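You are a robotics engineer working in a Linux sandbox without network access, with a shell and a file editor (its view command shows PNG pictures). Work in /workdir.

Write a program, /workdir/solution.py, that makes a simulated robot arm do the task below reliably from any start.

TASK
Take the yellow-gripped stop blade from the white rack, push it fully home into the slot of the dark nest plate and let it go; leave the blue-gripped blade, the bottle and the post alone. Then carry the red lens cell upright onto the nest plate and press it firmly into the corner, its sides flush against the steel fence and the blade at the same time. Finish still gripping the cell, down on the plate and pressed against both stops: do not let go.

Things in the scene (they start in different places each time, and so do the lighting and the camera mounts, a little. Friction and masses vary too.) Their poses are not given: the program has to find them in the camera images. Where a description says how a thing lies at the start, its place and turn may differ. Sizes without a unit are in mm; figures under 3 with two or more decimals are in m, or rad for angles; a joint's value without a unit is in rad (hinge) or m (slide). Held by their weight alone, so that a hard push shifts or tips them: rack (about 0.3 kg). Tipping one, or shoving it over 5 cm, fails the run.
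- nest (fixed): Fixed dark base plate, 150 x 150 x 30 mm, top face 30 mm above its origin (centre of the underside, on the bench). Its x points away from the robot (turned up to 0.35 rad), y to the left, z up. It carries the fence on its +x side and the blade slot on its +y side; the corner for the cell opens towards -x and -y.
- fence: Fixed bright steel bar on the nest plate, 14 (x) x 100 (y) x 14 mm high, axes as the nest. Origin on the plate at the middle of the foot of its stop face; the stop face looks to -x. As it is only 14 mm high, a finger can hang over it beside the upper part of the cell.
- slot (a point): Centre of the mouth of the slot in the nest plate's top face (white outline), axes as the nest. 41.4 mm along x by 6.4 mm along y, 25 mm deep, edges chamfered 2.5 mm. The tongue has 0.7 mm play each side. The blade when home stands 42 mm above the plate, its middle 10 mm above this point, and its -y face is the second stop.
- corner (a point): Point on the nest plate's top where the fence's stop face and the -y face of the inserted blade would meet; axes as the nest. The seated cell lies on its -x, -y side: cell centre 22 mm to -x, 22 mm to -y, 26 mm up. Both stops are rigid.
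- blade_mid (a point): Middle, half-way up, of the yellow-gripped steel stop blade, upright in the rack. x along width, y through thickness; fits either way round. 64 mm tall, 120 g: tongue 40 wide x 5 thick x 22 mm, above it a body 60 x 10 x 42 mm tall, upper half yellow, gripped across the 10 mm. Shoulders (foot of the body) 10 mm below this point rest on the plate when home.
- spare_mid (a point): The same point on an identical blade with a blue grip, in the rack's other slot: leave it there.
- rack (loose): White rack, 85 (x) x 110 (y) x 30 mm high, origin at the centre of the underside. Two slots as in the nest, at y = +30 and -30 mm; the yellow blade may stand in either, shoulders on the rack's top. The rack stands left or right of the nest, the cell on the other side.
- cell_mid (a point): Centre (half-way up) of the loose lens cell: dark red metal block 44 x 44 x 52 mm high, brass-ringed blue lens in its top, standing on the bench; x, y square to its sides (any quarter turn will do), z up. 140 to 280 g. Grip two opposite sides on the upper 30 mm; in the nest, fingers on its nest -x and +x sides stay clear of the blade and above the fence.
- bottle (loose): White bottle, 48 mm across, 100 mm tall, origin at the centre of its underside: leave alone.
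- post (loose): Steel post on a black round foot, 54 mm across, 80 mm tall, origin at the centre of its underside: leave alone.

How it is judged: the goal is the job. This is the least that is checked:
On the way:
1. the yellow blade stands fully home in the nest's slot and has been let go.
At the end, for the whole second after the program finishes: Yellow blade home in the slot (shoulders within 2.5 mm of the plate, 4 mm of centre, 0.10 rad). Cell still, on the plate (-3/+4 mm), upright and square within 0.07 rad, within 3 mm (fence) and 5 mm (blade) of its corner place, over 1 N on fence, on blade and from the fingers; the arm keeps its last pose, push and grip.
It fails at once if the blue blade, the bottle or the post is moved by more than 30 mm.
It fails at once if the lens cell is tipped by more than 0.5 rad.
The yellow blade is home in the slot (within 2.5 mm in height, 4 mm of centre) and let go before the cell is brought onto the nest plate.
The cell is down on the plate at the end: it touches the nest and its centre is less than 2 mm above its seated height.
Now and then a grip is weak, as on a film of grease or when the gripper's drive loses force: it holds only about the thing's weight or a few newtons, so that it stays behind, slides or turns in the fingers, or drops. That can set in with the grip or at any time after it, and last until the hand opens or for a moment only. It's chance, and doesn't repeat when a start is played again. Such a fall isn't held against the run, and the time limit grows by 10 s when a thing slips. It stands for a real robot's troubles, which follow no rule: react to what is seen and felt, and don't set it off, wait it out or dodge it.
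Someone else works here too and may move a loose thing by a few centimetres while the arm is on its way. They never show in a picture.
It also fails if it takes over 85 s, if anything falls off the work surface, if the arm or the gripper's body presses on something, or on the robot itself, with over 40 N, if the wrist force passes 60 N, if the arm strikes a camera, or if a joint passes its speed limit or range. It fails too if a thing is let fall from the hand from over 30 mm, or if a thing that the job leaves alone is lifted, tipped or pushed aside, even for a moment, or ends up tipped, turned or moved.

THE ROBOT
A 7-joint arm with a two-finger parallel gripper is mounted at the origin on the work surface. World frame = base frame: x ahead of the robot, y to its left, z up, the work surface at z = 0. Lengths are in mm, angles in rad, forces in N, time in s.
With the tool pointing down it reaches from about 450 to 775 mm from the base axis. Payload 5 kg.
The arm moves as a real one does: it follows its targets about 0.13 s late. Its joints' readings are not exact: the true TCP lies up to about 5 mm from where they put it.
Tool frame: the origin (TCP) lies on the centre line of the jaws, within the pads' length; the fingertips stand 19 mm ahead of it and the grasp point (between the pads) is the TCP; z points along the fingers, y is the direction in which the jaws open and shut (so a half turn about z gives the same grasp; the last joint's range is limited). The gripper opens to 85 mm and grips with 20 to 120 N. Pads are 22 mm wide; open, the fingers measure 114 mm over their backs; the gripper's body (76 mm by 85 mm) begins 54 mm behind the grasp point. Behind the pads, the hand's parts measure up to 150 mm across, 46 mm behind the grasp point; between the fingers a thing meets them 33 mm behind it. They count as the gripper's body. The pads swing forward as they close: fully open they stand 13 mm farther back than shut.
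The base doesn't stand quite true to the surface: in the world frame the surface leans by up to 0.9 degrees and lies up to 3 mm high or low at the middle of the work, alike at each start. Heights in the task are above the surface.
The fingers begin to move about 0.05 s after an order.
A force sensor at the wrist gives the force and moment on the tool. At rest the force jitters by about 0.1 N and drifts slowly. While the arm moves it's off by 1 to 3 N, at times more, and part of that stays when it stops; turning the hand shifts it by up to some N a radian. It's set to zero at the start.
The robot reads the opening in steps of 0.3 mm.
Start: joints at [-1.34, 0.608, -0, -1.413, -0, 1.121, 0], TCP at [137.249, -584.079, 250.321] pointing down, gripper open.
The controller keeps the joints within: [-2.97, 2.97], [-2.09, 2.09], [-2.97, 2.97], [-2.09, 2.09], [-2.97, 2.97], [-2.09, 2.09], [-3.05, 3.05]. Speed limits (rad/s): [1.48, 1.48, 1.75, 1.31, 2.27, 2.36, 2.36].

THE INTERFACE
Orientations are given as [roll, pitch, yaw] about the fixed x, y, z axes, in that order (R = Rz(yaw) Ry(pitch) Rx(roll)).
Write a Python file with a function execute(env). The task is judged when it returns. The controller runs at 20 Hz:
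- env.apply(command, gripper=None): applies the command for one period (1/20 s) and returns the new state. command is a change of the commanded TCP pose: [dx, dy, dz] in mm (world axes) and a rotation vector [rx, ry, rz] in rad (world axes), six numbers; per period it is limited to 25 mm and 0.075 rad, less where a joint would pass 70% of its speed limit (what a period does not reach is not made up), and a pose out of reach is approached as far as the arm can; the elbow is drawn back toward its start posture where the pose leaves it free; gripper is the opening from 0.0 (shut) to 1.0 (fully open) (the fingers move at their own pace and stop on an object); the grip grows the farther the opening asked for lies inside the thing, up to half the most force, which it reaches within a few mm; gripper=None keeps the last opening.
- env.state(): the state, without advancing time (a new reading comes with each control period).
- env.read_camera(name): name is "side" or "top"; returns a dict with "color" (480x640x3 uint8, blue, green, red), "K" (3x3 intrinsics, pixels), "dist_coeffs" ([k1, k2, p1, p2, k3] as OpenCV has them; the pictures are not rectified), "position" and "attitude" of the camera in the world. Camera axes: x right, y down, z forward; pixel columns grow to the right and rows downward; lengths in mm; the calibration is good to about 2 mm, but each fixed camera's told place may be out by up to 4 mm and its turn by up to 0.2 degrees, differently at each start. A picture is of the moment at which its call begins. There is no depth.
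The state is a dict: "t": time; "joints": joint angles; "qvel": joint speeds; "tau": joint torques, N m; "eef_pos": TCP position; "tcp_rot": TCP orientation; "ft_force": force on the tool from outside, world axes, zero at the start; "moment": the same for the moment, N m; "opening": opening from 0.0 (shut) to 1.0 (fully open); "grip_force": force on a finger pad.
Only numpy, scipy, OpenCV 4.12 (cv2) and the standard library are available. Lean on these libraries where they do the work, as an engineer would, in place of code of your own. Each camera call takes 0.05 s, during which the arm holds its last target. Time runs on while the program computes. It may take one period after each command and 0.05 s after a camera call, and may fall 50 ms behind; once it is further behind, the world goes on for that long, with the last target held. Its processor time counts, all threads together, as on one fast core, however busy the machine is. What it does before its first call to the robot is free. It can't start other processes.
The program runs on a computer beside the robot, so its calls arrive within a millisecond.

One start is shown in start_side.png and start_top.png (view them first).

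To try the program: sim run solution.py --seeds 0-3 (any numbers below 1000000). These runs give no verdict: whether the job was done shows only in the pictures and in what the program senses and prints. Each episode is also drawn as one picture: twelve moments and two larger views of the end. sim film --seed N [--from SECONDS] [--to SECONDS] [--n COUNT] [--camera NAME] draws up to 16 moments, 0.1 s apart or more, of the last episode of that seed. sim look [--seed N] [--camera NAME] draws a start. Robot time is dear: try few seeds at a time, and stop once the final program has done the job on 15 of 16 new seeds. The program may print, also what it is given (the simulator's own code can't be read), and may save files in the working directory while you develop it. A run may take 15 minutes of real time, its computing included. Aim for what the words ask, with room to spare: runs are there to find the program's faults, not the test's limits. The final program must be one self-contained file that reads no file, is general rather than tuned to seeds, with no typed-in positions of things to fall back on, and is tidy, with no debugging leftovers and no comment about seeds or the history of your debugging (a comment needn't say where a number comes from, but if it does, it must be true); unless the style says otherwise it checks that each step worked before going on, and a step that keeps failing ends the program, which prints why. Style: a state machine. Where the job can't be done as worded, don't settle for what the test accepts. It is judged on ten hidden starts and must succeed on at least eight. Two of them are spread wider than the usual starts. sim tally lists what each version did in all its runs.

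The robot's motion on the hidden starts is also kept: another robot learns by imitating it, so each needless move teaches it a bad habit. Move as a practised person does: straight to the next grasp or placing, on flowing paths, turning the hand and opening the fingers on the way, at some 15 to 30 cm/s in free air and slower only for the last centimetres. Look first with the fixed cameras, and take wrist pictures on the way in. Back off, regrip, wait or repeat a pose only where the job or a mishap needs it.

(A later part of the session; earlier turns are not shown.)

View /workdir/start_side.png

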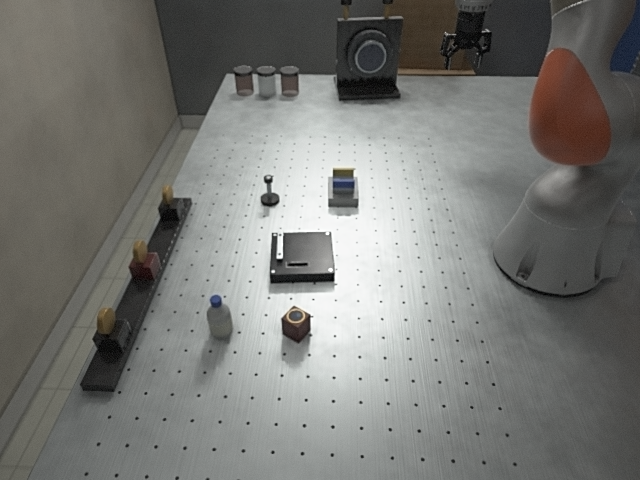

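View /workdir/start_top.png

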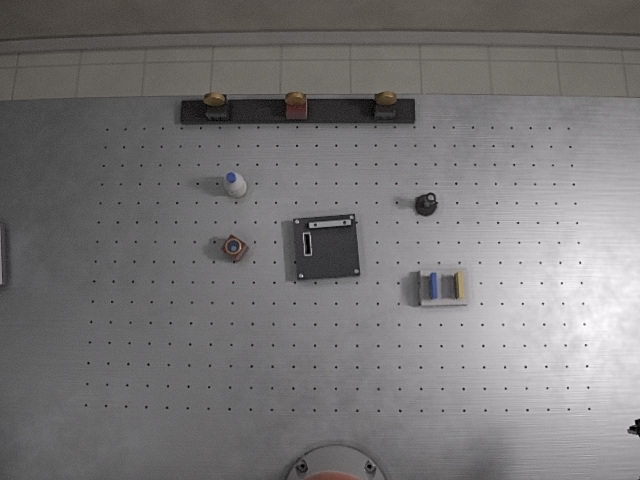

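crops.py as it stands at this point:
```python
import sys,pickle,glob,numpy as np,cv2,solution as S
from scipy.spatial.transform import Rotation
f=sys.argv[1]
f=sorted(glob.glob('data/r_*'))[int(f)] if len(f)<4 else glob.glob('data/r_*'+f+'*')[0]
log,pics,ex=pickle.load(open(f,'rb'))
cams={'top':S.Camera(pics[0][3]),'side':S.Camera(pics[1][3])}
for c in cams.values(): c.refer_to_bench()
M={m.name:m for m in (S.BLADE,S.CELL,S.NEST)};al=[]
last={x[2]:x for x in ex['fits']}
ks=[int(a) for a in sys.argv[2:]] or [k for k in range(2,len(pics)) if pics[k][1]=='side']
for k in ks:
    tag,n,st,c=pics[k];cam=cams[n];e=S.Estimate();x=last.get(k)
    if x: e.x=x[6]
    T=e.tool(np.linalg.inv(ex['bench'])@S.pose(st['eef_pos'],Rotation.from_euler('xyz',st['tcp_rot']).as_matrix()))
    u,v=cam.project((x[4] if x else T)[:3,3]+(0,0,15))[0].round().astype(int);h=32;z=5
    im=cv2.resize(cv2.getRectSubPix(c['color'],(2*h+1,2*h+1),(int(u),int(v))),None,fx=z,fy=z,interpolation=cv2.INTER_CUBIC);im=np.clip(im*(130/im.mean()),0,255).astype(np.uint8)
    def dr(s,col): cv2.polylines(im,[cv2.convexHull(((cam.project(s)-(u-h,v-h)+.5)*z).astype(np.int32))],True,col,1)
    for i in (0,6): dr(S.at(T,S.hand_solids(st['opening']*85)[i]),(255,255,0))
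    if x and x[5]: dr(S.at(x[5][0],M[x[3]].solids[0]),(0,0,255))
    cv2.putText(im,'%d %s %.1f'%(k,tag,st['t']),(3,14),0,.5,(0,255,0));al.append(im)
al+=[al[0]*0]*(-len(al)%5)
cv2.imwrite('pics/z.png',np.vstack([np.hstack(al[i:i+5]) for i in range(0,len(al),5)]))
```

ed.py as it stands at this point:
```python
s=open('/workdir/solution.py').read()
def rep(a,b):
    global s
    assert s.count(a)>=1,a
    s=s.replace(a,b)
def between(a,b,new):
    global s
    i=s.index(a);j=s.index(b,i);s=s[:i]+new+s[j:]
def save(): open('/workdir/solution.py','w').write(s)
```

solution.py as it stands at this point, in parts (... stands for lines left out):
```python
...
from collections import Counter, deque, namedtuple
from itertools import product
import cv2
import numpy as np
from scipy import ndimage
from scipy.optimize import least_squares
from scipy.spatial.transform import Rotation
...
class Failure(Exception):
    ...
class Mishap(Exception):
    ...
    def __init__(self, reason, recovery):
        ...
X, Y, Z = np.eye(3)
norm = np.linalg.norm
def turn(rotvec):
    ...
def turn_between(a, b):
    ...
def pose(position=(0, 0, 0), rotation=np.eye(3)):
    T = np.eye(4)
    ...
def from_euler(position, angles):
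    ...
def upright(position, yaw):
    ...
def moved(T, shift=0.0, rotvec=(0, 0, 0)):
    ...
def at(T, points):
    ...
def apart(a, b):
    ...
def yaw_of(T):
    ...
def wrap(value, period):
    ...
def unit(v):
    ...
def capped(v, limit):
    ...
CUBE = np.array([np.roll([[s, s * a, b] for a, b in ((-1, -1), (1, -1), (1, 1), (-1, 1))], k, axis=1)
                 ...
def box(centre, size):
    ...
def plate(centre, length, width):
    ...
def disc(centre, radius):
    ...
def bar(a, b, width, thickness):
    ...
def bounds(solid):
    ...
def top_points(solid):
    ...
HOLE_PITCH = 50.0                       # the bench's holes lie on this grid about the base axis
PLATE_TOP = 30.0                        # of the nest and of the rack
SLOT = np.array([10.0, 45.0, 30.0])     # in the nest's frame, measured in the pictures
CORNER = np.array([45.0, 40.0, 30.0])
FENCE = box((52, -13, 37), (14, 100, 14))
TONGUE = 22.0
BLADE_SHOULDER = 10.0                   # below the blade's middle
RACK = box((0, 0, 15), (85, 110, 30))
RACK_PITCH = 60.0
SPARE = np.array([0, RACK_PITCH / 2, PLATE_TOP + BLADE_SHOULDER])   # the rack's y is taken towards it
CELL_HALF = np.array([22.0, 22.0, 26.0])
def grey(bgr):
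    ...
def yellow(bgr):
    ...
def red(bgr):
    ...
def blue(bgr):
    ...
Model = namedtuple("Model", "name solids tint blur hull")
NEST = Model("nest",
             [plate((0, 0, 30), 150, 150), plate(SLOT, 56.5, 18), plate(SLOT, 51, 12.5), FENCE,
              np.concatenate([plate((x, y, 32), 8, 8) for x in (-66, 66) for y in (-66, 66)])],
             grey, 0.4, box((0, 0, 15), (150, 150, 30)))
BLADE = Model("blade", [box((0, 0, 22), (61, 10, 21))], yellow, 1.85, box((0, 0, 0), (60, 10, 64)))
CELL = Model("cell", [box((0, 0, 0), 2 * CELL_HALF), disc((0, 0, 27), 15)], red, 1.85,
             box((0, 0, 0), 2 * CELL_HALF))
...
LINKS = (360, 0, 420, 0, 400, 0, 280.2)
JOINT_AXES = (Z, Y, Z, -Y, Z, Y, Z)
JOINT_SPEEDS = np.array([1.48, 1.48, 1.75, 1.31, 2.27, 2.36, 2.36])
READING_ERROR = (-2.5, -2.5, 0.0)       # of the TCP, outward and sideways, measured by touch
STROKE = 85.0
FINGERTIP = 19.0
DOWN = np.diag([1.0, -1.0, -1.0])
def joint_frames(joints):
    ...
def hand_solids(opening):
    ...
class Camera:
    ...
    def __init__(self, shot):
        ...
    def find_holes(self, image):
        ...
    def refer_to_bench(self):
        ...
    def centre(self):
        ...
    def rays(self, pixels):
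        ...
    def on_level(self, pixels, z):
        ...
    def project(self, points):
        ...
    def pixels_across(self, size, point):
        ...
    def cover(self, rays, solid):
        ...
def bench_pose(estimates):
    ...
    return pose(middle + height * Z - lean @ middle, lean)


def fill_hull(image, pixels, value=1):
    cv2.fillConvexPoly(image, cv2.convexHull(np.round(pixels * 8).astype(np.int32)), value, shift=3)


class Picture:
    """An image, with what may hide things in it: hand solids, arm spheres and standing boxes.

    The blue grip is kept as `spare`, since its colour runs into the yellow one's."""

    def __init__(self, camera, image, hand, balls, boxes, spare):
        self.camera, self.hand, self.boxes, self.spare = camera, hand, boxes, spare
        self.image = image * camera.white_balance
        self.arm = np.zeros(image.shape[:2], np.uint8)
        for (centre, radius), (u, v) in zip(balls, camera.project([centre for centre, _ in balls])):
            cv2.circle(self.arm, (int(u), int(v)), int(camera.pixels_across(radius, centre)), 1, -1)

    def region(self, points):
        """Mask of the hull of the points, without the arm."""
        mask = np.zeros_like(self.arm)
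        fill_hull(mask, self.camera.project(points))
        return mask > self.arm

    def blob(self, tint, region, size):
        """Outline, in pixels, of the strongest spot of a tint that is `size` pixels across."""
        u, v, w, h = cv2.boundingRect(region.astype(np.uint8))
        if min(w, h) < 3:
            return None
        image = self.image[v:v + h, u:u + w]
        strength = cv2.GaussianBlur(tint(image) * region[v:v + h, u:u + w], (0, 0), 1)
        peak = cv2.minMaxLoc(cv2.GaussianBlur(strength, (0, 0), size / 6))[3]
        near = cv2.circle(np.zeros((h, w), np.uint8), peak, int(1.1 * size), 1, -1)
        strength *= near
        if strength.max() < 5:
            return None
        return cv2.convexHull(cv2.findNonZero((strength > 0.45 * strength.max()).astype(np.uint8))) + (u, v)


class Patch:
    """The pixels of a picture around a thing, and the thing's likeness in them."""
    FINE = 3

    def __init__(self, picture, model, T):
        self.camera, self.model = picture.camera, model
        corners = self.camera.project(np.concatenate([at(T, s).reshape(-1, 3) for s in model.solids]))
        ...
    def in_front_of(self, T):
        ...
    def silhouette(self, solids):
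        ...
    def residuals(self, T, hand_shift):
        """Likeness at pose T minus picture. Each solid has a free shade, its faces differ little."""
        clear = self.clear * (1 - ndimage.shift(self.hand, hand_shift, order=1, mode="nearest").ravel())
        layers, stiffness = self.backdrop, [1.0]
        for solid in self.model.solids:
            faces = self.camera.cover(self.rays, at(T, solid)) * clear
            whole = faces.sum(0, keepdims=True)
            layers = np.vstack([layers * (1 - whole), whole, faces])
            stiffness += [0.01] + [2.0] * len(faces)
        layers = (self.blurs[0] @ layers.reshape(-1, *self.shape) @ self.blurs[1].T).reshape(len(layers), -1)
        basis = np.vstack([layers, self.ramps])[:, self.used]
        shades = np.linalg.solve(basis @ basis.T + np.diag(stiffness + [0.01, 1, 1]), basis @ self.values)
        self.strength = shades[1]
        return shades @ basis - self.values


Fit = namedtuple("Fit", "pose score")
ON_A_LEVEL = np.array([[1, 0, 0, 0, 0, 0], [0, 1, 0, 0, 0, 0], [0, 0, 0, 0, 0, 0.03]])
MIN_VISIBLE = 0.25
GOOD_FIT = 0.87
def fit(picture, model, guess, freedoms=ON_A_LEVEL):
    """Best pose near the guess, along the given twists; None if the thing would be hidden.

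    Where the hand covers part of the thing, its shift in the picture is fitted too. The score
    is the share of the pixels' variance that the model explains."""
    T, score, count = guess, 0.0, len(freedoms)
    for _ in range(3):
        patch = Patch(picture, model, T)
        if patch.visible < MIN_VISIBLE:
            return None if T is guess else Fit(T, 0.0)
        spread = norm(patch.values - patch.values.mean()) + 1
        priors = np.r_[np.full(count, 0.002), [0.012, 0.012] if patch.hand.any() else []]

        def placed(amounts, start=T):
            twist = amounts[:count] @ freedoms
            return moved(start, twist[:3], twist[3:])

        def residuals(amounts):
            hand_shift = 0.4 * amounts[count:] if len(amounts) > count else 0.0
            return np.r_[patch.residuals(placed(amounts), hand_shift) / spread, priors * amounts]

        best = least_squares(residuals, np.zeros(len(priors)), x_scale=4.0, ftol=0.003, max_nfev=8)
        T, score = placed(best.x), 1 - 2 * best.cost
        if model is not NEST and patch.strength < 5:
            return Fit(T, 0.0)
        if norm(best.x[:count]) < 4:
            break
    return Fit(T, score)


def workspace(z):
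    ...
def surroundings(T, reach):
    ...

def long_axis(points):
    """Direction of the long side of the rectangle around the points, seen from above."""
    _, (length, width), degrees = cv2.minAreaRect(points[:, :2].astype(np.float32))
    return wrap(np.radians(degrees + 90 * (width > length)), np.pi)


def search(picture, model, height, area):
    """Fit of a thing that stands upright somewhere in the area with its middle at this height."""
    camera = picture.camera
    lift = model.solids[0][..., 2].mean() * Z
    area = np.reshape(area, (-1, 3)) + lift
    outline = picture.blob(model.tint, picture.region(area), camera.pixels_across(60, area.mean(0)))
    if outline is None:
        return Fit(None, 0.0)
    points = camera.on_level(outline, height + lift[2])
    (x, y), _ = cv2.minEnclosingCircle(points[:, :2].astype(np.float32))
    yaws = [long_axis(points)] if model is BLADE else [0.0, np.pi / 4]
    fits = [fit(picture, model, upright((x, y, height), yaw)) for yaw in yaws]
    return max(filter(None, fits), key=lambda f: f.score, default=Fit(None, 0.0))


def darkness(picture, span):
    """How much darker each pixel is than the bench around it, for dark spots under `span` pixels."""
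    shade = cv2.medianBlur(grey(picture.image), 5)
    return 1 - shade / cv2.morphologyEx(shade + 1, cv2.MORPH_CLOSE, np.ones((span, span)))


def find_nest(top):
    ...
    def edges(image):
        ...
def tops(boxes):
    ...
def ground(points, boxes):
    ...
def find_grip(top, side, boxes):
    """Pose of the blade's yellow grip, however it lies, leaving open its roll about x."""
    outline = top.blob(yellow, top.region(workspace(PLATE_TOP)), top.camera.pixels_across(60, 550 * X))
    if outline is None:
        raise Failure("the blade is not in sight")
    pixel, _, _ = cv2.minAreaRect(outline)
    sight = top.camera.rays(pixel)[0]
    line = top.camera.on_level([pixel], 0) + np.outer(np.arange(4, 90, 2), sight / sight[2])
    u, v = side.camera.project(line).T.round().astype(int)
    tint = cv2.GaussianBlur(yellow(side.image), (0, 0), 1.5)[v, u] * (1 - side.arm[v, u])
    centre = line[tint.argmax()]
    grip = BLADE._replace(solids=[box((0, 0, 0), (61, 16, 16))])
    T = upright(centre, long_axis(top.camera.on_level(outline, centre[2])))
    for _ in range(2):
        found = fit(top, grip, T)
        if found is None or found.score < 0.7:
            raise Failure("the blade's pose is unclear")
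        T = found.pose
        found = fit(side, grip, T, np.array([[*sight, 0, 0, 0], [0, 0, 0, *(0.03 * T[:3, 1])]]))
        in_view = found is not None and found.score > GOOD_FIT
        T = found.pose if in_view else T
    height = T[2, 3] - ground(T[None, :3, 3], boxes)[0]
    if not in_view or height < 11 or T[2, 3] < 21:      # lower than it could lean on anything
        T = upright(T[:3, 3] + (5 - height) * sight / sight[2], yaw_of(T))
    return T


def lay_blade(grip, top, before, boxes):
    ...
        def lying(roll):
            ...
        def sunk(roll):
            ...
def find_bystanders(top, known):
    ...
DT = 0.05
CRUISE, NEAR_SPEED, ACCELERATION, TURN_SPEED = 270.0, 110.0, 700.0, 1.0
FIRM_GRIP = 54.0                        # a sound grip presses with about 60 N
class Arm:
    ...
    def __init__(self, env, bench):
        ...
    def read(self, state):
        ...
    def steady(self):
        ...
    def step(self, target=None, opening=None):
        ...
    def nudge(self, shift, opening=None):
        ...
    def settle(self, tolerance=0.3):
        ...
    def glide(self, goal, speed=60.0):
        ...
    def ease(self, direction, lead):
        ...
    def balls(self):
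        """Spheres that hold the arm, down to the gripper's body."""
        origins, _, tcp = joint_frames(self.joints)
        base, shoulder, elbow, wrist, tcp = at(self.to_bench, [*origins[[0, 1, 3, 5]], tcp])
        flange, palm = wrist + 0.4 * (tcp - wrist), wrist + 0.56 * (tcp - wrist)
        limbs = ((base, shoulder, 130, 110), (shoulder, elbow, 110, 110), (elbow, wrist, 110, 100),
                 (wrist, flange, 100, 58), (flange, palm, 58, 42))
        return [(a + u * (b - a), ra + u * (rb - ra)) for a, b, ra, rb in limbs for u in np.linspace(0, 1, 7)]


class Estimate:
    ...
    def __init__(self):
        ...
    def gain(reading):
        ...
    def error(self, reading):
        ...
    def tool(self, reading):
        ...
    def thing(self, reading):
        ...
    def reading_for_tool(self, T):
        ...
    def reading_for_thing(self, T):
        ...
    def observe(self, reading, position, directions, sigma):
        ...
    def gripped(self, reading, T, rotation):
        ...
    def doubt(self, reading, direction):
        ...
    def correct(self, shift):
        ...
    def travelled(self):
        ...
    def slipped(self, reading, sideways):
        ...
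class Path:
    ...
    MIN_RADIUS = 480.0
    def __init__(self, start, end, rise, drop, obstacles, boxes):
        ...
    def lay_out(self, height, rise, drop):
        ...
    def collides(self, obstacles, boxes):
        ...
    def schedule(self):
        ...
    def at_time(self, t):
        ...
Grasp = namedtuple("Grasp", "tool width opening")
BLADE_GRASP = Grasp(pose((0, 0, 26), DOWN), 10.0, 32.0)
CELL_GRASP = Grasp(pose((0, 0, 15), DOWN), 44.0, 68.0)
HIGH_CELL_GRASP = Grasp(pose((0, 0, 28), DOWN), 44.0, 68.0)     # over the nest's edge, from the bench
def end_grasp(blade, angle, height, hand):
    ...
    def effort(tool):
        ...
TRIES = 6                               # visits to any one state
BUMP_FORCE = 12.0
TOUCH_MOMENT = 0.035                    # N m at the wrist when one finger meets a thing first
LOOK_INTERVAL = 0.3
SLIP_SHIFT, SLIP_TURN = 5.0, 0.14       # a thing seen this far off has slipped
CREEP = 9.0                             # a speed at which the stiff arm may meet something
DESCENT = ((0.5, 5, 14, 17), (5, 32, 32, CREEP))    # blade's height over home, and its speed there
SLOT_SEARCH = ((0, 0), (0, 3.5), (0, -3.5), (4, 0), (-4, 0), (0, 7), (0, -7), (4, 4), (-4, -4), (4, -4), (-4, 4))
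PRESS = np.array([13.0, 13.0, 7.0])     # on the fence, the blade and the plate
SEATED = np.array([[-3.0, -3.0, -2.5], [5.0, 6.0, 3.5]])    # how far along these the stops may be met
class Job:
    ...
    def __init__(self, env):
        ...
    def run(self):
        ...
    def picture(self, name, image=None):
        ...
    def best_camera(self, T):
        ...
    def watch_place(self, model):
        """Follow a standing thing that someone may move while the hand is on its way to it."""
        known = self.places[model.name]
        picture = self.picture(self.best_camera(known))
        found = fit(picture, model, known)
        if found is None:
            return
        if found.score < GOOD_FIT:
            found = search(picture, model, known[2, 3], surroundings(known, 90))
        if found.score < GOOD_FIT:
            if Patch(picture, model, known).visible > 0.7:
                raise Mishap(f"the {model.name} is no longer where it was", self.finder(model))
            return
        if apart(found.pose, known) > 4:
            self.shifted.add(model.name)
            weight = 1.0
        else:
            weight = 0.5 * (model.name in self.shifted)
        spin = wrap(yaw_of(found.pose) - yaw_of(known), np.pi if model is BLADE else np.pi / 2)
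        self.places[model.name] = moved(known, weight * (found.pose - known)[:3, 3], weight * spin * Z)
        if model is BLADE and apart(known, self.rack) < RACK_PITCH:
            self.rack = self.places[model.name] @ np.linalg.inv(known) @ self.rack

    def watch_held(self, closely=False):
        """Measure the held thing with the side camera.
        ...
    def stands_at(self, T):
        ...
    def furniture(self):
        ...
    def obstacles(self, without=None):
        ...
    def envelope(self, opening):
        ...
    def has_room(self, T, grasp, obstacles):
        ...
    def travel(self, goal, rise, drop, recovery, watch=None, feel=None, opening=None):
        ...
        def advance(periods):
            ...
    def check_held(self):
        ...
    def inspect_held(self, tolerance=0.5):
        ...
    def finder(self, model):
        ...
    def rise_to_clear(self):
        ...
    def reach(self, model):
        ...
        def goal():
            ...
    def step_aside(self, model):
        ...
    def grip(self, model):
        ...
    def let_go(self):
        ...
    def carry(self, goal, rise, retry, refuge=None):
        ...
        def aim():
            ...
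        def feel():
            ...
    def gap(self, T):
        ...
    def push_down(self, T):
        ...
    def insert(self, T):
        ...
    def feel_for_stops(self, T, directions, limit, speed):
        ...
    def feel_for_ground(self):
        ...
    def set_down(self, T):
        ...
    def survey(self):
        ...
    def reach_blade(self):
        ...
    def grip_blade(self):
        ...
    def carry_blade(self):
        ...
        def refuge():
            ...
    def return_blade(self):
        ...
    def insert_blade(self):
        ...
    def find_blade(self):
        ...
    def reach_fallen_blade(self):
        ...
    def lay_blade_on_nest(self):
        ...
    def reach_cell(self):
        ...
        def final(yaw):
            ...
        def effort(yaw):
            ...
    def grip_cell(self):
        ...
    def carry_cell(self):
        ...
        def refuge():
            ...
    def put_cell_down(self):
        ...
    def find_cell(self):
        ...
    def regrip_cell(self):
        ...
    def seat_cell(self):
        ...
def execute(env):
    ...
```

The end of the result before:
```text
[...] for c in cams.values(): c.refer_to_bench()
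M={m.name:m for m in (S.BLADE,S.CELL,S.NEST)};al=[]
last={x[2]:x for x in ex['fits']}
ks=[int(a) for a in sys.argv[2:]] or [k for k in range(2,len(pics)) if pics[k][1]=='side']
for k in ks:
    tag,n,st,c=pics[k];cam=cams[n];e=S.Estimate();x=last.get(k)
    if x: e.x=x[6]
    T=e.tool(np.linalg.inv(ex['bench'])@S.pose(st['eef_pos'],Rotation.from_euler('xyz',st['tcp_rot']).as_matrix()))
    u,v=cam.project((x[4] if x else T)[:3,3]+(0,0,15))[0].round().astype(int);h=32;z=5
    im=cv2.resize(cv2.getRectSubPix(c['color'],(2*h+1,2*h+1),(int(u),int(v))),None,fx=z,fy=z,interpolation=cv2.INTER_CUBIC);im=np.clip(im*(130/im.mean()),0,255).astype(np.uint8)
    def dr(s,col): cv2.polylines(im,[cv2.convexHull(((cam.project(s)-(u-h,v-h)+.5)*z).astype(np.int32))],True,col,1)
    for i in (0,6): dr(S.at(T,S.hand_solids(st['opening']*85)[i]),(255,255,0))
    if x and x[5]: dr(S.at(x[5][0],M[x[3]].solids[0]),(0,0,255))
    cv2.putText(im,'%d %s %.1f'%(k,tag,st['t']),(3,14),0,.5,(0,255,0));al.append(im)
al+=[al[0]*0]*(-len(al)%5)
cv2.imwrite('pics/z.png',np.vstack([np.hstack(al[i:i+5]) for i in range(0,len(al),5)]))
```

```bash
cd /workdir && python3 - <<'E'
import pickle,glob,numpy as np
np.set_printoptions(precision=0,suppress=True)
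for id,t in (('3821009',10.9),('3838177',2.0),('3673769',2.1)):
    log,pics,ex=pickle.load(open(glob.glob('data/r_*'+id+'*')[0],'rb'))
    c=[f for f in ex['fits'] if f[3]=='cell'][0][5][0][:3,3]
    for _,_,_,s in log:
        if abs(s['t']-t)<0.11: d=s['eef_pos']-c;print(id,round(s['t'],2),d,round(np.linalg.norm(d)),round(np.linalg.norm(d[:2])))
E
grep -h -r "was moved" /tmp/bash_jobs.*/*/stdout | sed 's/.*upsets//' | sort | uniq -c
python3 crops.py 3838177 20 21 22 23 29 && cp pics/z.png pics/z1.png && python3 crops.py 3821009 19 && python3 - <<'E'
import pickle,glob,numpy as np,cv2,sys
sys.path.insert(0,'/workdir');import solution as S
log,pics,ex=pickle.load(open(glob.glob('/workdir/data/r_*3821009*')[0],'rb'))
im=pics[20][3]['color'];cam=S.Camera(pics[0][3]);r=S.red(im*cam.white_balance);r=cv2.GaussianBlur(r,(0,0),1.5)
o=np.hstack([im,cv2.cvtColor(np.clip(r*8+60,0,255).astype(np.uint8),cv2.COLOR_GRAY2BGR)])
a=cv2.imread('/workdir/pics/z1.png');b=cv2.imread('/workdir/pics/z.png')[:,:325]
o=np.hstack([o,np.vstack([b,np.zeros((480-325,325,3),np.uint8)]),np.zeros((480,20,3),np.uint8)])
cv2.imwrite('/workdir/pics/z.png',np.vstack([a,o]))
E
```

View /workdir/pics/z.png

```text
3821009 10.83 [ -90. -226.   81.] 257 244
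3821009 10.88 [ -85. -215.   81.] 245 231
3821009 10.93 [ -81. -202.   82.] 233 218
3838177 1.91 [-199.   12.  169.] 261 199
3838177 1.96 [-191.   23.  166.] 254 193
3838177 2.01 [-184.   34.  164.] 249 187
3838177 2.06 [-176.   45.  162.] 244 182
3838177 2.11 [-169.   57.  160.] 240 178
3673769 2.0 [-69. -79. 165.] 196 105
3673769 2.05 [-63. -67. 163.] 187 92
3673769 2.1 [-56. -56. 161.] 179 79
3673769 2.15 [-50. -44. 159.] 172 67
3673769 2.2 [-44. -32. 157.] 166 54
```

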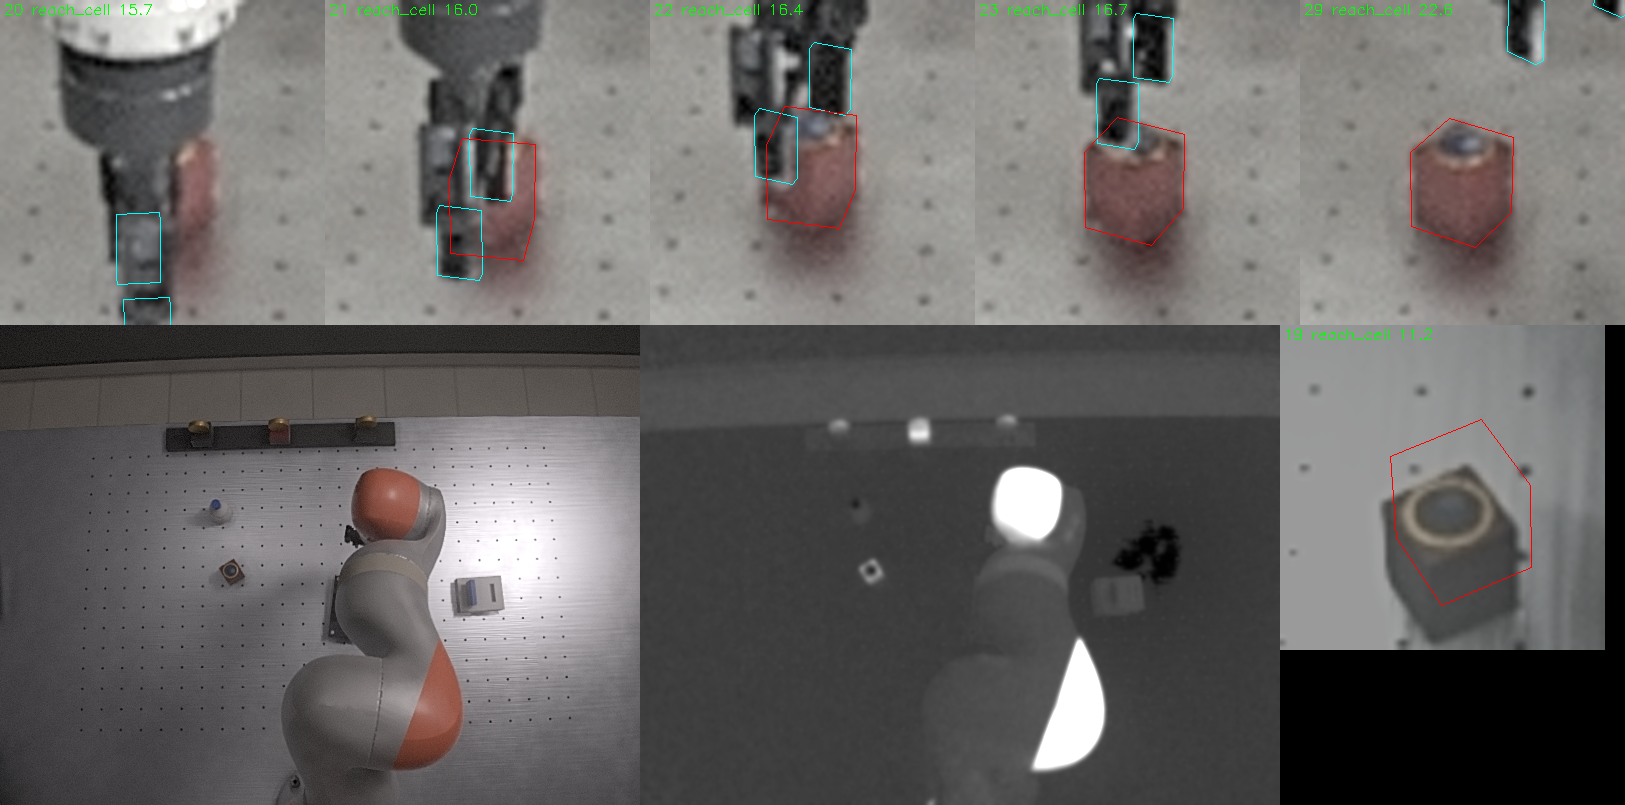

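```bash
cd /workdir && cat > t11.py <<'E'
import pickle,glob,numpy as np,cv2,sys
import solution as S
np.set_printoptions(precision=2,suppress=True,linewidth=200)
class E:
    def __init__(s,pics): s.p=pics;s.i=0
    def read_camera(s,n): s.i+=1;return s.p[s.i-1][3]
    def state(s): return s.p[0][2]
def job(id):
    log,pics,ex=pickle.load(open(glob.glob('data/r_*'+id+'*')[0],'rb'))
    j=S.Job(E(pics));j.survey();return j,pics,ex
def pic(j,pics,k):
    j.arm.read(pics[k][2]);return j.picture(pics[k][1],pics[k][3]['color'])
if __name__=='__main__':
    j,pics,ex=job('3821009');T=S.upright((578.88,221.39,26),0.55);o=[]
    for k in (19,21,20):
        p=pic(j,pics,k);print(p.camera.white_balance)
        u,v=p.camera.project(T[:3,3])[0];c=cv2.getRectSubPix(p.image,(41,41),(u,v))
        pa=S.Patch(p,S.CELL,T);pa.residuals(T,0);print(k,pa.strength,pa.visible,c[26,20],c[12,20],c[2,2],c[38,38])
        o.append(np.vstack([c,np.repeat(S.red(c)[...,None]*8+100,3,2)]))
    cv2.imwrite('pics/z.png',cv2.resize(np.clip(np.hstack(o),0,255).astype(np.uint8),None,fx=8,fy=8,interpolation=cv2.INTER_NEAREST))
E
python3 t11.py
```

View /workdir/pics/z.png

```text
[0.99 1.   1.01]
19 3.689824020873398 0.9987295087251055 [119.85 119.98 121.76] [135.04 132.34 129.39] [245.5  245.76 248.52] [188.85 188.32 187.07]
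[0.99 1.   1.01]
21 3.6464167453288225 0.9987295087251055 [117.35 116.72 118.45] [126.12 123.4  121.33] [244.75 244.89 248.39] [188.12 188.2  187.21]
[0.99 1.02 0.99]
20 9.979944060308146 0.9967067242103035 [37.64 43.64 56.41] [79.32 86.31 95.01] [129.15 129.36 129.14] [114.14 113.98 114.14]
```

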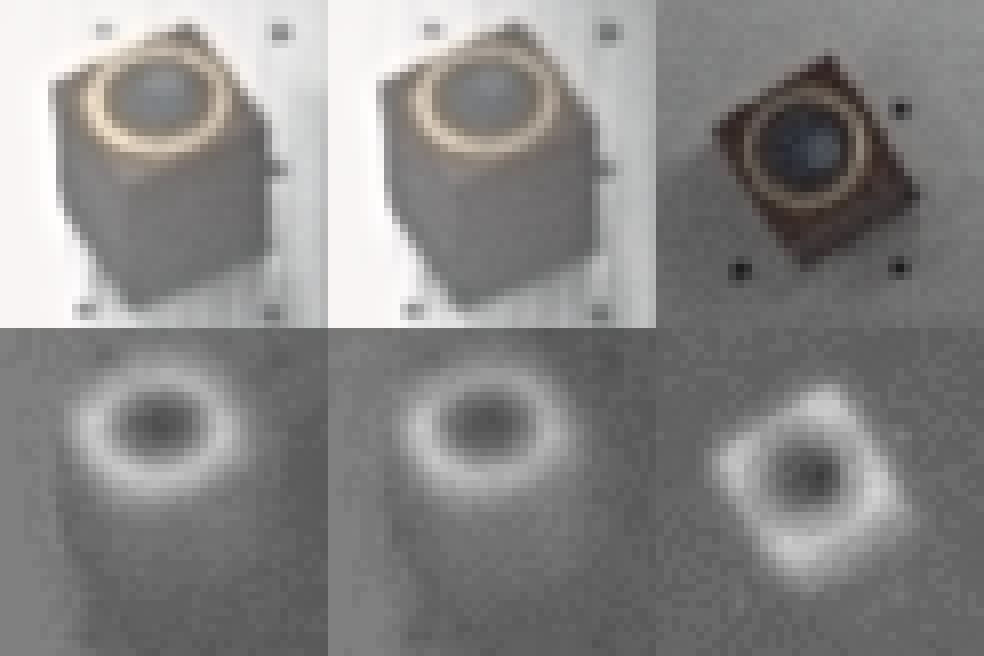

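```bash
cd /workdir && cat > t12.py <<'E'
from t11 import *
import time
seen=set();cases=[]
for f in sorted(glob.glob('data/r_*'))[::-1]:
    try: log,pics,ex=pickle.load(open(f,'rb'))
    except Exception: continue
    if not isinstance(ex,dict) or 'fits' not in ex: continue
    key=tuple((ex['nest'][:2,3]/8).round())
    ks=[k for k,p in enumerate(pics) if p[0]=='reach_cell']
    if key in seen or not ks: continue
    seen.add(key);j=S.Job(E(pics));j.survey();j.blade_home=True;T=j.places['cell'];last=ks[0]-1
    for k in ks:
        if k!=last+1: break
        last=k;p=pic(j,pics,k)
        if pics[k][1]=='top':
            r=S.search(p,S.CELL,26,S.surroundings(T,90))
            if r.score>.87:T=r.pose
        else: cases.append((f[-14:-7],k,p,T))
pickle.dump(cases,open('data/side_cases.pkl','wb'))
G=S.CELL._replace(tint=lambda b:-S.grey(b),blur=0.5,solids=[S.CELL.solids[0],S.disc((0,0,27),18),S.disc((0,0,27),14)])
for f,k,p,T in cases:
    o=[]
    for m in (S.CELL,G):
        t=time.process_time();r=S.fit(p,m,T,S.ON_A_LEVEL[:2]);t=time.process_time()-t
        o+=[(r.pose-T)[:2,3],round(r.score,2),int(t*1000)] if r else [None]
    print(f,k,T[:2,3].round(),'vis %.2f'%S.Patch(p,S.CELL,T).visible,*o)
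E
python3 t12.py
```

```text
8177753 20 [ 571. -346.] vis 0.25 None None
8177753 21 [ 571. -346.] vis 0.35 [ 0.45 11.7 ] 0.9 34 [-0.47  4.05] 0.0 10
8177753 22 [ 571. -346.] vis 0.74 [1.46 1.53] 0.93 13 [-4.54 51.94] 0.47 52
8177753 23 [ 571. -346.] vis 0.92 [ 0.07 -0.65] 0.93 8 [-1.48 30.77] 0.4 55
1009904 19 [579. 221.] vis 1.00 [0.21 0.48] 0.0 6 [0.05 1.71] 0.88 8
3769135 16 [ 461. -221.] vis 0.47 [11.36 12.49] 0.95 25 [9.48 8.42] 0.0 21
3769135 17 [ 461. -221.] vis 0.61 [11.1  12.25] 0.95 27 [6.13 5.62] 0.0 23
3769135 18 [ 461. -221.] vis 0.70 [10.57 12.83] 0.97 33 [6.77 7.16] 0.0 23
3769135 19 [ 461. -221.] vis 0.95 [10.07 11.98] 0.96 29 [ 9.45 15.02] 0.43 37
3769135 20 [ 461. -221.] vis 1.00 [ 9.61 13.04] 0.95 24 [ 9.28 15.18] 0.75 31
3417100 15 [519. 308.] vis 1.00 [-0.02  0.5 ] 0.95 6 [-0.34  1.46] 0.71 8
3417100 16 [519. 308.] vis 1.00 [-0.    0.44] 0.95 6 [-0.37  1.44] 0.7 8
3417100 17 [519. 308.] vis 1.00 [0.03 0.29] 0.95 6 [-0.33  1.38] 0.72 8
3417100 18 [519. 308.] vis 1.00 [-0.04  0.49] 0.94 6 [-0.41  1.3 ] 0.79 8
3417100 19 [519. 308.] vis 1.00 [-0.19  0.07] 0.94 6 [-0.48  1.12] 0.79 8
2281676 19 [451. 224.] vis 1.00 [0.48 0.26] 0.97 6 [0.09 1.39] 0.77 9
2281676 20 [451. 224.] vis 1.00 [0.46 0.34] 0.97 7 [0.09 1.36] 0.79 7
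2281676 21 [451. 224.] vis 0.98 [ 0.69 -0.4 ] 0.96 13 [0.1  1.49] 0.7 11
3835297 15 [ 538. -289.] vis 0.64 [ 1.41 -2.02] 0.97 10 [1.53 6.7 ] 0.0 21
3835297 16 [ 538. -289.] vis 0.58 [ 0.89 -0.9 ] 0.97 10 [ 7.46 17.12] 0.0 22
3835297 17 [ 538. -289.] vis 0.97 [ 0.77 -0.86] 0.97 8 [0.21 0.72] 0.23 17
3835297 18 [ 538. -289.] vis 1.00 [ 0.97 -1.58] 0.97 10 [0.34 5.28] 0.36 22
7891564 16 [371. 371.] vis 1.00 [-0.29  0.45] 0.97 7 [0.2  2.19] 0.68 10
7891564 17 [371. 371.] vis 1.00 [-0.26  0.46] 0.97 7 [0.18 2.16] 0.68 10
7891564 18 [371. 371.] vis 1.00 [-0.3   0.48] 0.97 7 [0.12 2.14] 0.69 10
7891564 19 [371. 371.] vis 0.98 [-0.48  0.14] 0.97 11 [0.37 2.08] 0.62 16
1472052 16 [380. 364.] vis 1.00 [-0.3   0.94] 0.96 7 [-0.23  1.54] 0.9 10
1472052 17 [380. 364.] vis 1.00 [-0.24  0.99] 0.95 9 [-0.39  1.59] 0.91 10
1472052 18 [380. 364.] vis 1.00 [-0.53  1.01] 0.95 7 [-0.22  1.53] 0.9 9
1472052 19 [380. 364.] vis 1.00 [-0.52  0.82] 0.95 7 [-0.23  1.59] 0.86 9
1642233 18 [ 397. -305.] vis 1.00 [-18.43 -12.28] 0.98 17 [-18.8   -7.61] 0.48 44
1642233 19 [ 397. -305.] vis 1.00 [-18.39 -12.4 ] 0.98 19 [-18.59  -7.41] 0.48 44
1642233 20 [ 397. -305.] vis 0.98 [-18.31 -12.26] 0.98 29 [0.05 2.04] 0.0 9
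1642233 21 [ 397. -305.] vis 0.97 [-18.29 -13.03] 0.98 25 [-10.08  -5.88] 0.31 28
1642233 22 [ 397. -305.] vis 1.00 [-18.37 -12.4 ] 0.98 28 [-8.83 -6.47] 0.5 22
8085114 17 [389. 369.] vis 1.00 [0.13 0.23] 0.97 8 [0.02 1.71] 0.54 8
8085114 18 [389. 369.] vis 1.00 [0.04 0.13] 0.98 8 [-0.09  1.65] 0.55 8
6512370 16 [ 474. -198.] vis 1.00 [-0.21 -1.75] 0.96 7 [-0.06  0.08] 0.89 5
6512370 17 [ 474. -198.] vis 1.00 [-0.23 -1.65] 0.96 7 [-0.08  0.06] 0.9 5
6512370 18 [ 474. -198.] vis 1.00 [-0.27 -1.52] 0.97 7 [-0.11 -0.01] 0.89 5
6512370 19 [ 474. -198.] vis 1.00 [-0.44 -1.65] 0.96 7 [-0.08 -0.01] 0.9 4
6512370 20 [ 474. -198.] vis 1.00 [-0.35 -1.8 ] 0.96 10 [-0.02  0.29] 0.9 7
7998417 17 [ 596. -337.] vis 0.99 [ 0.96 -1.24] 0.97 11 [0.14 5.66] 0.53 28
7998417 18 [ 596. -337.] vis 0.60 [ 1.36 -0.1 ] 0.96 13 [-0.72  0.96] 0.0 7
7998417 19 [ 596. -337.] vis 0.58 [1.17 0.73] 0.92 8 [-15.57  -1.73] 0.0 22
7998417 20 [ 596. -337.] vis 0.97 [ 1.08 -1.08] 0.96 10 [-0.3   5.63] 0.53 27
7633637 17 [523. 307.] vis 1.00 [0.61 0.93] 0.97 8 [0.18 1.7 ] 0.53 6
7633637 18 [523. 307.] vis 1.00 [0.76 0.94] 0.97 7 [0.2  1.76] 0.54 8
7633637 19 [523. 307.] vis 1.00 [0.7  1.01] 0.97 8 [0.22 1.7 ] 0.54 7
7633637 20 [523. 307.] vis 1.00 [17.23 -7.74] 0.96 30 [ 11.95 -10.17] 0.4 41
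7633637 21 [523. 307.] vis 1.00 [17.28 -7.79] 0.96 35 [ 11.98 -10.2 ] 0.35 45
```

```bash
cd /workdir && cat > e1.py <<'E'
from ed import *
rep('''        self.image = image * camera.white_balance
''','''        self.image = np.minimum(image * camera.white_balance, 255 * camera.white_balance.min())
''')
between('''    def blob(self''','''class Patch''','''    def blobs(self, tint, region, size):
        """Outlines, in pixels, of the three strongest spots of a tint that are `size` pixels across."""
        u, v, w, h = cv2.boundingRect(region.astype(np.uint8))
        if min(w, h) < 3:
            return
        window = np.s_[v:v + h, u:u + w]
        strength = cv2.GaussianBlur(tint(self.image[window]) * region[window], (0, 0), 1)
        for _ in range(3):
            peak = cv2.minMaxLoc(cv2.GaussianBlur(strength, (0, 0), size / 6))[3]
            spot = strength * cv2.circle(np.zeros((h, w), np.uint8), peak, int(1.1 * size), 1, -1)
            if spot.max() < MIN_TINT:
                return
            yield cv2.convexHull(cv2.findNonZero((spot > 0.45 * spot.max()).astype(np.uint8))) + (u, v)
            strength -= spot


''')
rep('''class Picture:''','''MIN_TINT = 5.0


class Picture:''')
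rep('''        layers, stiffness = self.backdrop, [1.0]
        for solid in self.model.solids:
            faces = self.camera.cover(self.rays, at(T, solid)) * clear
''','''        layers, stiffness = self.backdrop, [1.0]
        covers = [self.camera.cover(self.rays, at(T, solid)) * clear for solid in self.model.solids]
        for faces in covers:
''')
rep('''        self.strength = shades[1]
''','''        self.strength = shades[1] + shades[2:2 + len(covers[0])].max()
''')
rep('patch.strength < 5','patch.strength < MIN_TINT')
between('''def search(''','''def darkness''','''def search(picture, model, height, area, yaw=None):
    """Fit of a thing that stands upright somewhere in the area with its middle at this height.

    Its yaw is sought too, unless given. In glare only its top may show the tint."""
    camera, best = picture.camera, Fit(None, 0.0)
    bottom, top = (corner[2] for corner in bounds(model.solids[0]))
    area = np.reshape(area, (-1, 3)) + (bottom + top) / 2 * Z
    outlines = picture.blobs(model.tint, picture.region(area), camera.pixels_across(60, area.mean(0)))
    for outline in outlines:
        for level in ((bottom + top) / 2, top):
            points = camera.on_level(outline, height + level)
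            (x, y), _ = cv2.minEnclosingCircle(points[:, :2].astype(np.float32))
            if yaw is not None:
                fits = [fit(picture, model, upright((x, y, height), yaw), ON_A_LEVEL[:2])]
            else:
                yaws = [long_axis(points)] if model is BLADE else [0.0, np.pi / 4]
                fits = [fit(picture, model, upright((x, y, height), a)) for a in yaws]
            best = max(filter(None, [best, *fits]), key=lambda f: f.score)
            if best.score >= GOOD_FIT:
                return best
    return best


''')
rep('''    outline = top.blob(yellow, top.region(workspace(PLATE_TOP)), top.camera.pixels_across(60, 550 * X))
''','''    size = top.camera.pixels_across(60, 550 * X)
    outline = next(top.blobs(yellow, top.region(workspace(PLATE_TOP)), size), None)
''')
between('''        """Follow a standing thing''','''        if model is BLADE and apart(known, self.rack)''','''        """Follow a standing thing that someone may move while the hand is on its way to it.

        The side camera stands in when the arm hides the thing from above; it shows a shift
        less exactly, and a turn too poorly to use."""
        known = self.places[model.name]
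        name = self.best_camera(known)
        picture, from_above = self.picture(name), name == "top"
        visible = Patch(picture, model, known).visible
        if visible < 0.45:
            return
        found = fit(picture, model, known, ON_A_LEVEL if from_above else ON_A_LEVEL[:2])
        if found.score < GOOD_FIT:
            yaw = None if from_above else yaw_of(known)
            found = search(picture, model, known[2, 3], surroundings(known, 90), yaw)
        if found.score < GOOD_FIT:
            if from_above and visible > 0.7:
                raise Mishap(f"the {model.name} is no longer where it was", self.finder(model))
            return
        if apart(found.pose, known) < (3 if from_above or model.name in self.shifted else 8):
            return
        self.shifted.add(model.name)
        spin = wrap(yaw_of(found.pose) - yaw_of(known), np.pi if model is BLADE else np.pi / 2)
        self.places[model.name] = upright(found.pose[:3, 3], yaw_of(known) + spin)
''')
rep('(shoulder, elbow, 110, 110), (elbow, wrist, 110, 100)','(shoulder, elbow, 110, 135), (elbow, wrist, 135, 100)')
save()
E
python3 e1.py; cat > t13.py <<'E'
from t11 import *
import time
cases=pickle.load(open('data/side_cases.pkl','rb'))
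for f,k,p,T in cases:
    vis=S.Patch(p,S.CELL,T).visible
    if vis<.45: continue
    r=S.fit(p,S.CELL,T,S.ON_A_LEVEL[:2]);T=r.pose;e=[];ts=[]
    for a in np.arange(8)*np.pi/4:
      for d in (18,40):
        K=S.moved(T,d*np.array([np.cos(a),np.sin(a),0]));t=time.process_time()
        if S.Patch(p,S.CELL,K).visible<.45: continue
        g=S.fit(p,S.CELL,K,S.ON_A_LEVEL[:2])
        if g.score<S.GOOD_FIT: g=S.search(p,S.CELL,26,S.surroundings(K,90),S.yaw_of(K))
        ts.append(time.process_time()-t);e.append(S.apart(g.pose,T) if g.score>=S.GOOD_FIT else -1)
    e=np.array(e);print(f,k,'vis %.2f score %.2f'%(vis,r.score),'n',len(e),'lost',(e<0).sum(),'maxerr %.1f'%e.max(),'t %d'%(1000*max(ts)))
# orange outside the mask
seen=set()
for f in sorted(glob.glob('data/r_*'))[::-1]:
    try: log,pics,ex=pickle.load(open(f,'rb'));key=tuple((ex['nest'][:2,3]/8).round())
    except Exception: continue
    if key in seen: continue
    seen.add(key);j=S.Job(E(pics));j.survey();o=[]
    for k,p in enumerate(pics):
        if p[1]=='top':
            q=pic(j,pics,k);o.append(int(((S.red(q.image)>45)&q.region(S.workspace(26))).sum()))
    print(f[-14:-7],o)
E
python3 t13.py
```

```text
8177753 22 vis 0.74 score 0.93 n 16 lost 5 maxerr 2.4 t 144
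8177753 23 vis 0.92 score 0.93 n 16 lost 0 maxerr 1.1 t 96
1009904 19 vis 1.00 score 0.85 n 16 lost 16 maxerr -1.0 t 52
3769135 16 vis 0.47 score 0.95 n 6 lost 0 maxerr 42.6 t 48
3769135 17 vis 0.61 score 0.95 n 7 lost 0 maxerr 0.4 t 55
3769135 18 vis 0.70 score 0.97 n 12 lost 0 maxerr 0.1 t 66
3769135 19 vis 0.95 score 0.96 n 16 lost 0 maxerr 0.4 t 84
3769135 20 vis 1.00 score 0.95 n 16 lost 0 maxerr 0.1 t 48
3417100 15 vis 1.00 score 0.95 n 16 lost 0 maxerr 0.3 t 44
3417100 16 vis 1.00 score 0.95 n 16 lost 0 maxerr 0.0 t 41
3417100 17 vis 1.00 score 0.95 n 16 lost 0 maxerr 0.0 t 38
3417100 18 vis 1.00 score 0.94 n 16 lost 0 maxerr 0.0 t 38
3417100 19 vis 1.00 score 0.94 n 16 lost 0 maxerr 0.0 t 36
2281676 19 vis 1.00 score 0.97 n 16 lost 0 maxerr 0.0 t 57
2281676 20 vis 1.00 score 0.97 n 16 lost 0 maxerr 0.0 t 57
2281676 21 vis 0.98 score 0.96 n 16 lost 0 maxerr 0.1 t 82
3835297 15 vis 0.64 score 0.97 n 10 lost 0 maxerr 0.2 t 80
3835297 16 vis 0.58 score 0.97 n 9 lost 0 maxerr 0.2 t 64
3835297 17 vis 0.97 score 0.97 n 16 lost 0 maxerr 0.2 t 83
3835297 18 vis 1.00 score 0.97 n 16 lost 0 maxerr 0.3 t 56
7891564 16 vis 1.00 score 0.97 n 16 lost 0 maxerr 0.0 t 59
7891564 17 vis 1.00 score 0.97 n 16 lost 0 maxerr 0.1 t 59
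7891564 18 vis 1.00 score 0.97 n 16 lost 0 maxerr 0.0 t 60
7891564 19 vis 0.98 score 0.97 n 16 lost 0 maxerr 0.0 t 66
1472052 16 vis 1.00 score 0.96 n 16 lost 0 maxerr 0.1 t 47
1472052 17 vis 1.00 score 0.95 n 16 lost 0 maxerr 0.1 t 43
1472052 18 vis 1.00 score 0.95 n 16 lost 0 maxerr 0.1 t 47
1472052 19 vis 1.00 score 0.95 n 16 lost 0 maxerr 0.0 t 68
1642233 18 vis 1.00 score 0.98 n 16 lost 0 maxerr 0.3 t 45
1642233 19 vis 1.00 score 0.98 n 16 lost 0 maxerr 0.2 t 57
1642233 20 vis 0.98 score 0.98 n 16 lost 0 maxerr 0.3 t 79
1642233 21 vis 0.97 score 0.98 n 16 lost 0 maxerr 0.2 t 75
1642233 22 vis 1.00 score 0.98 n 16 lost 0 maxerr 0.2 t 50
8085114 17 vis 1.00 score 0.97 n 16 lost 0 maxerr 33.0 t 56
8085114 18 vis 1.00 score 0.98 n 16 lost 0 maxerr 33.3 t 58
6512370 16 vis 1.00 score 0.96 n 16 lost 0 maxerr 0.1 t 49
6512370 17 vis 1.00 score 0.96 n 16 lost 0 maxerr 0.1 t 46
6512370 18 vis 1.00 score 0.97 n 16 lost 0 maxerr 0.1 t 50
6512370 19 vis 1.00 score 0.96 n 16 lost 0 maxerr 0.1 t 50
6512370 20 vis 1.00 score 0.96 n 16 lost 0 maxerr 0.2 t 54
7998417 17 vis 0.99 score 0.97 n 15 lost 0 maxerr 0.1 t 56
7998417 18 vis 0.60 score 0.96 n 10 lost 3 maxerr 0.5 t 148
7998417 19 vis 0.58 score 0.92 n 14 lost 0 maxerr 30.5 t 64
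7998417 20 vis 0.97 score 0.96 n 16 lost 0 maxerr 0.1 t 60
7633637 17 vis 1.00 score 0.97 n 16 lost 0 maxerr 34.1 t 42
7633637 18 vis 1.00 score 0.97 n 16 lost 0 maxerr 33.6 t 37
7633637 19 vis 1.00 score 0.97 n 16 lost 0 maxerr 33.6 t 38
7633637 20 vis 1.00 score 0.96 n 16 lost 0 maxerr 0.0 t 37
7633637 21 vis 1.00 score 0.96 n 16 lost 0 maxerr 0.0 t 41
8177753 [0, 0, 0, 0, 0, 0, 0, 0]
1009904 [0, 0, 0, 0, 0, 0, 0, 0]
3769135 [0, 0, 0]
3417100 [0, 0, 0, 0, 0]
2281676 [0, 0, 0, 0, 0, 0, 0]
3835297 [0, 0, 0, 0]
7891564 [0, 0, 0, 0, 0]
1472052 [0, 0, 0, 0, 0, 0, 0, 0, 0, 0, 0, 0]
1642233 [0, 0, 0, 0, 0, 0, 0]
8085114 [0, 0, 0, 0, 0, 0, 0, 0, 0]
6512370 [0, 0, 0, 0, 0]
7998417 [0, 0, 0, 0]
7633637 [0, 0, 0, 0, 0, 0]
9273877 [0, 0, 0, 0, 0, 0, 0]
```

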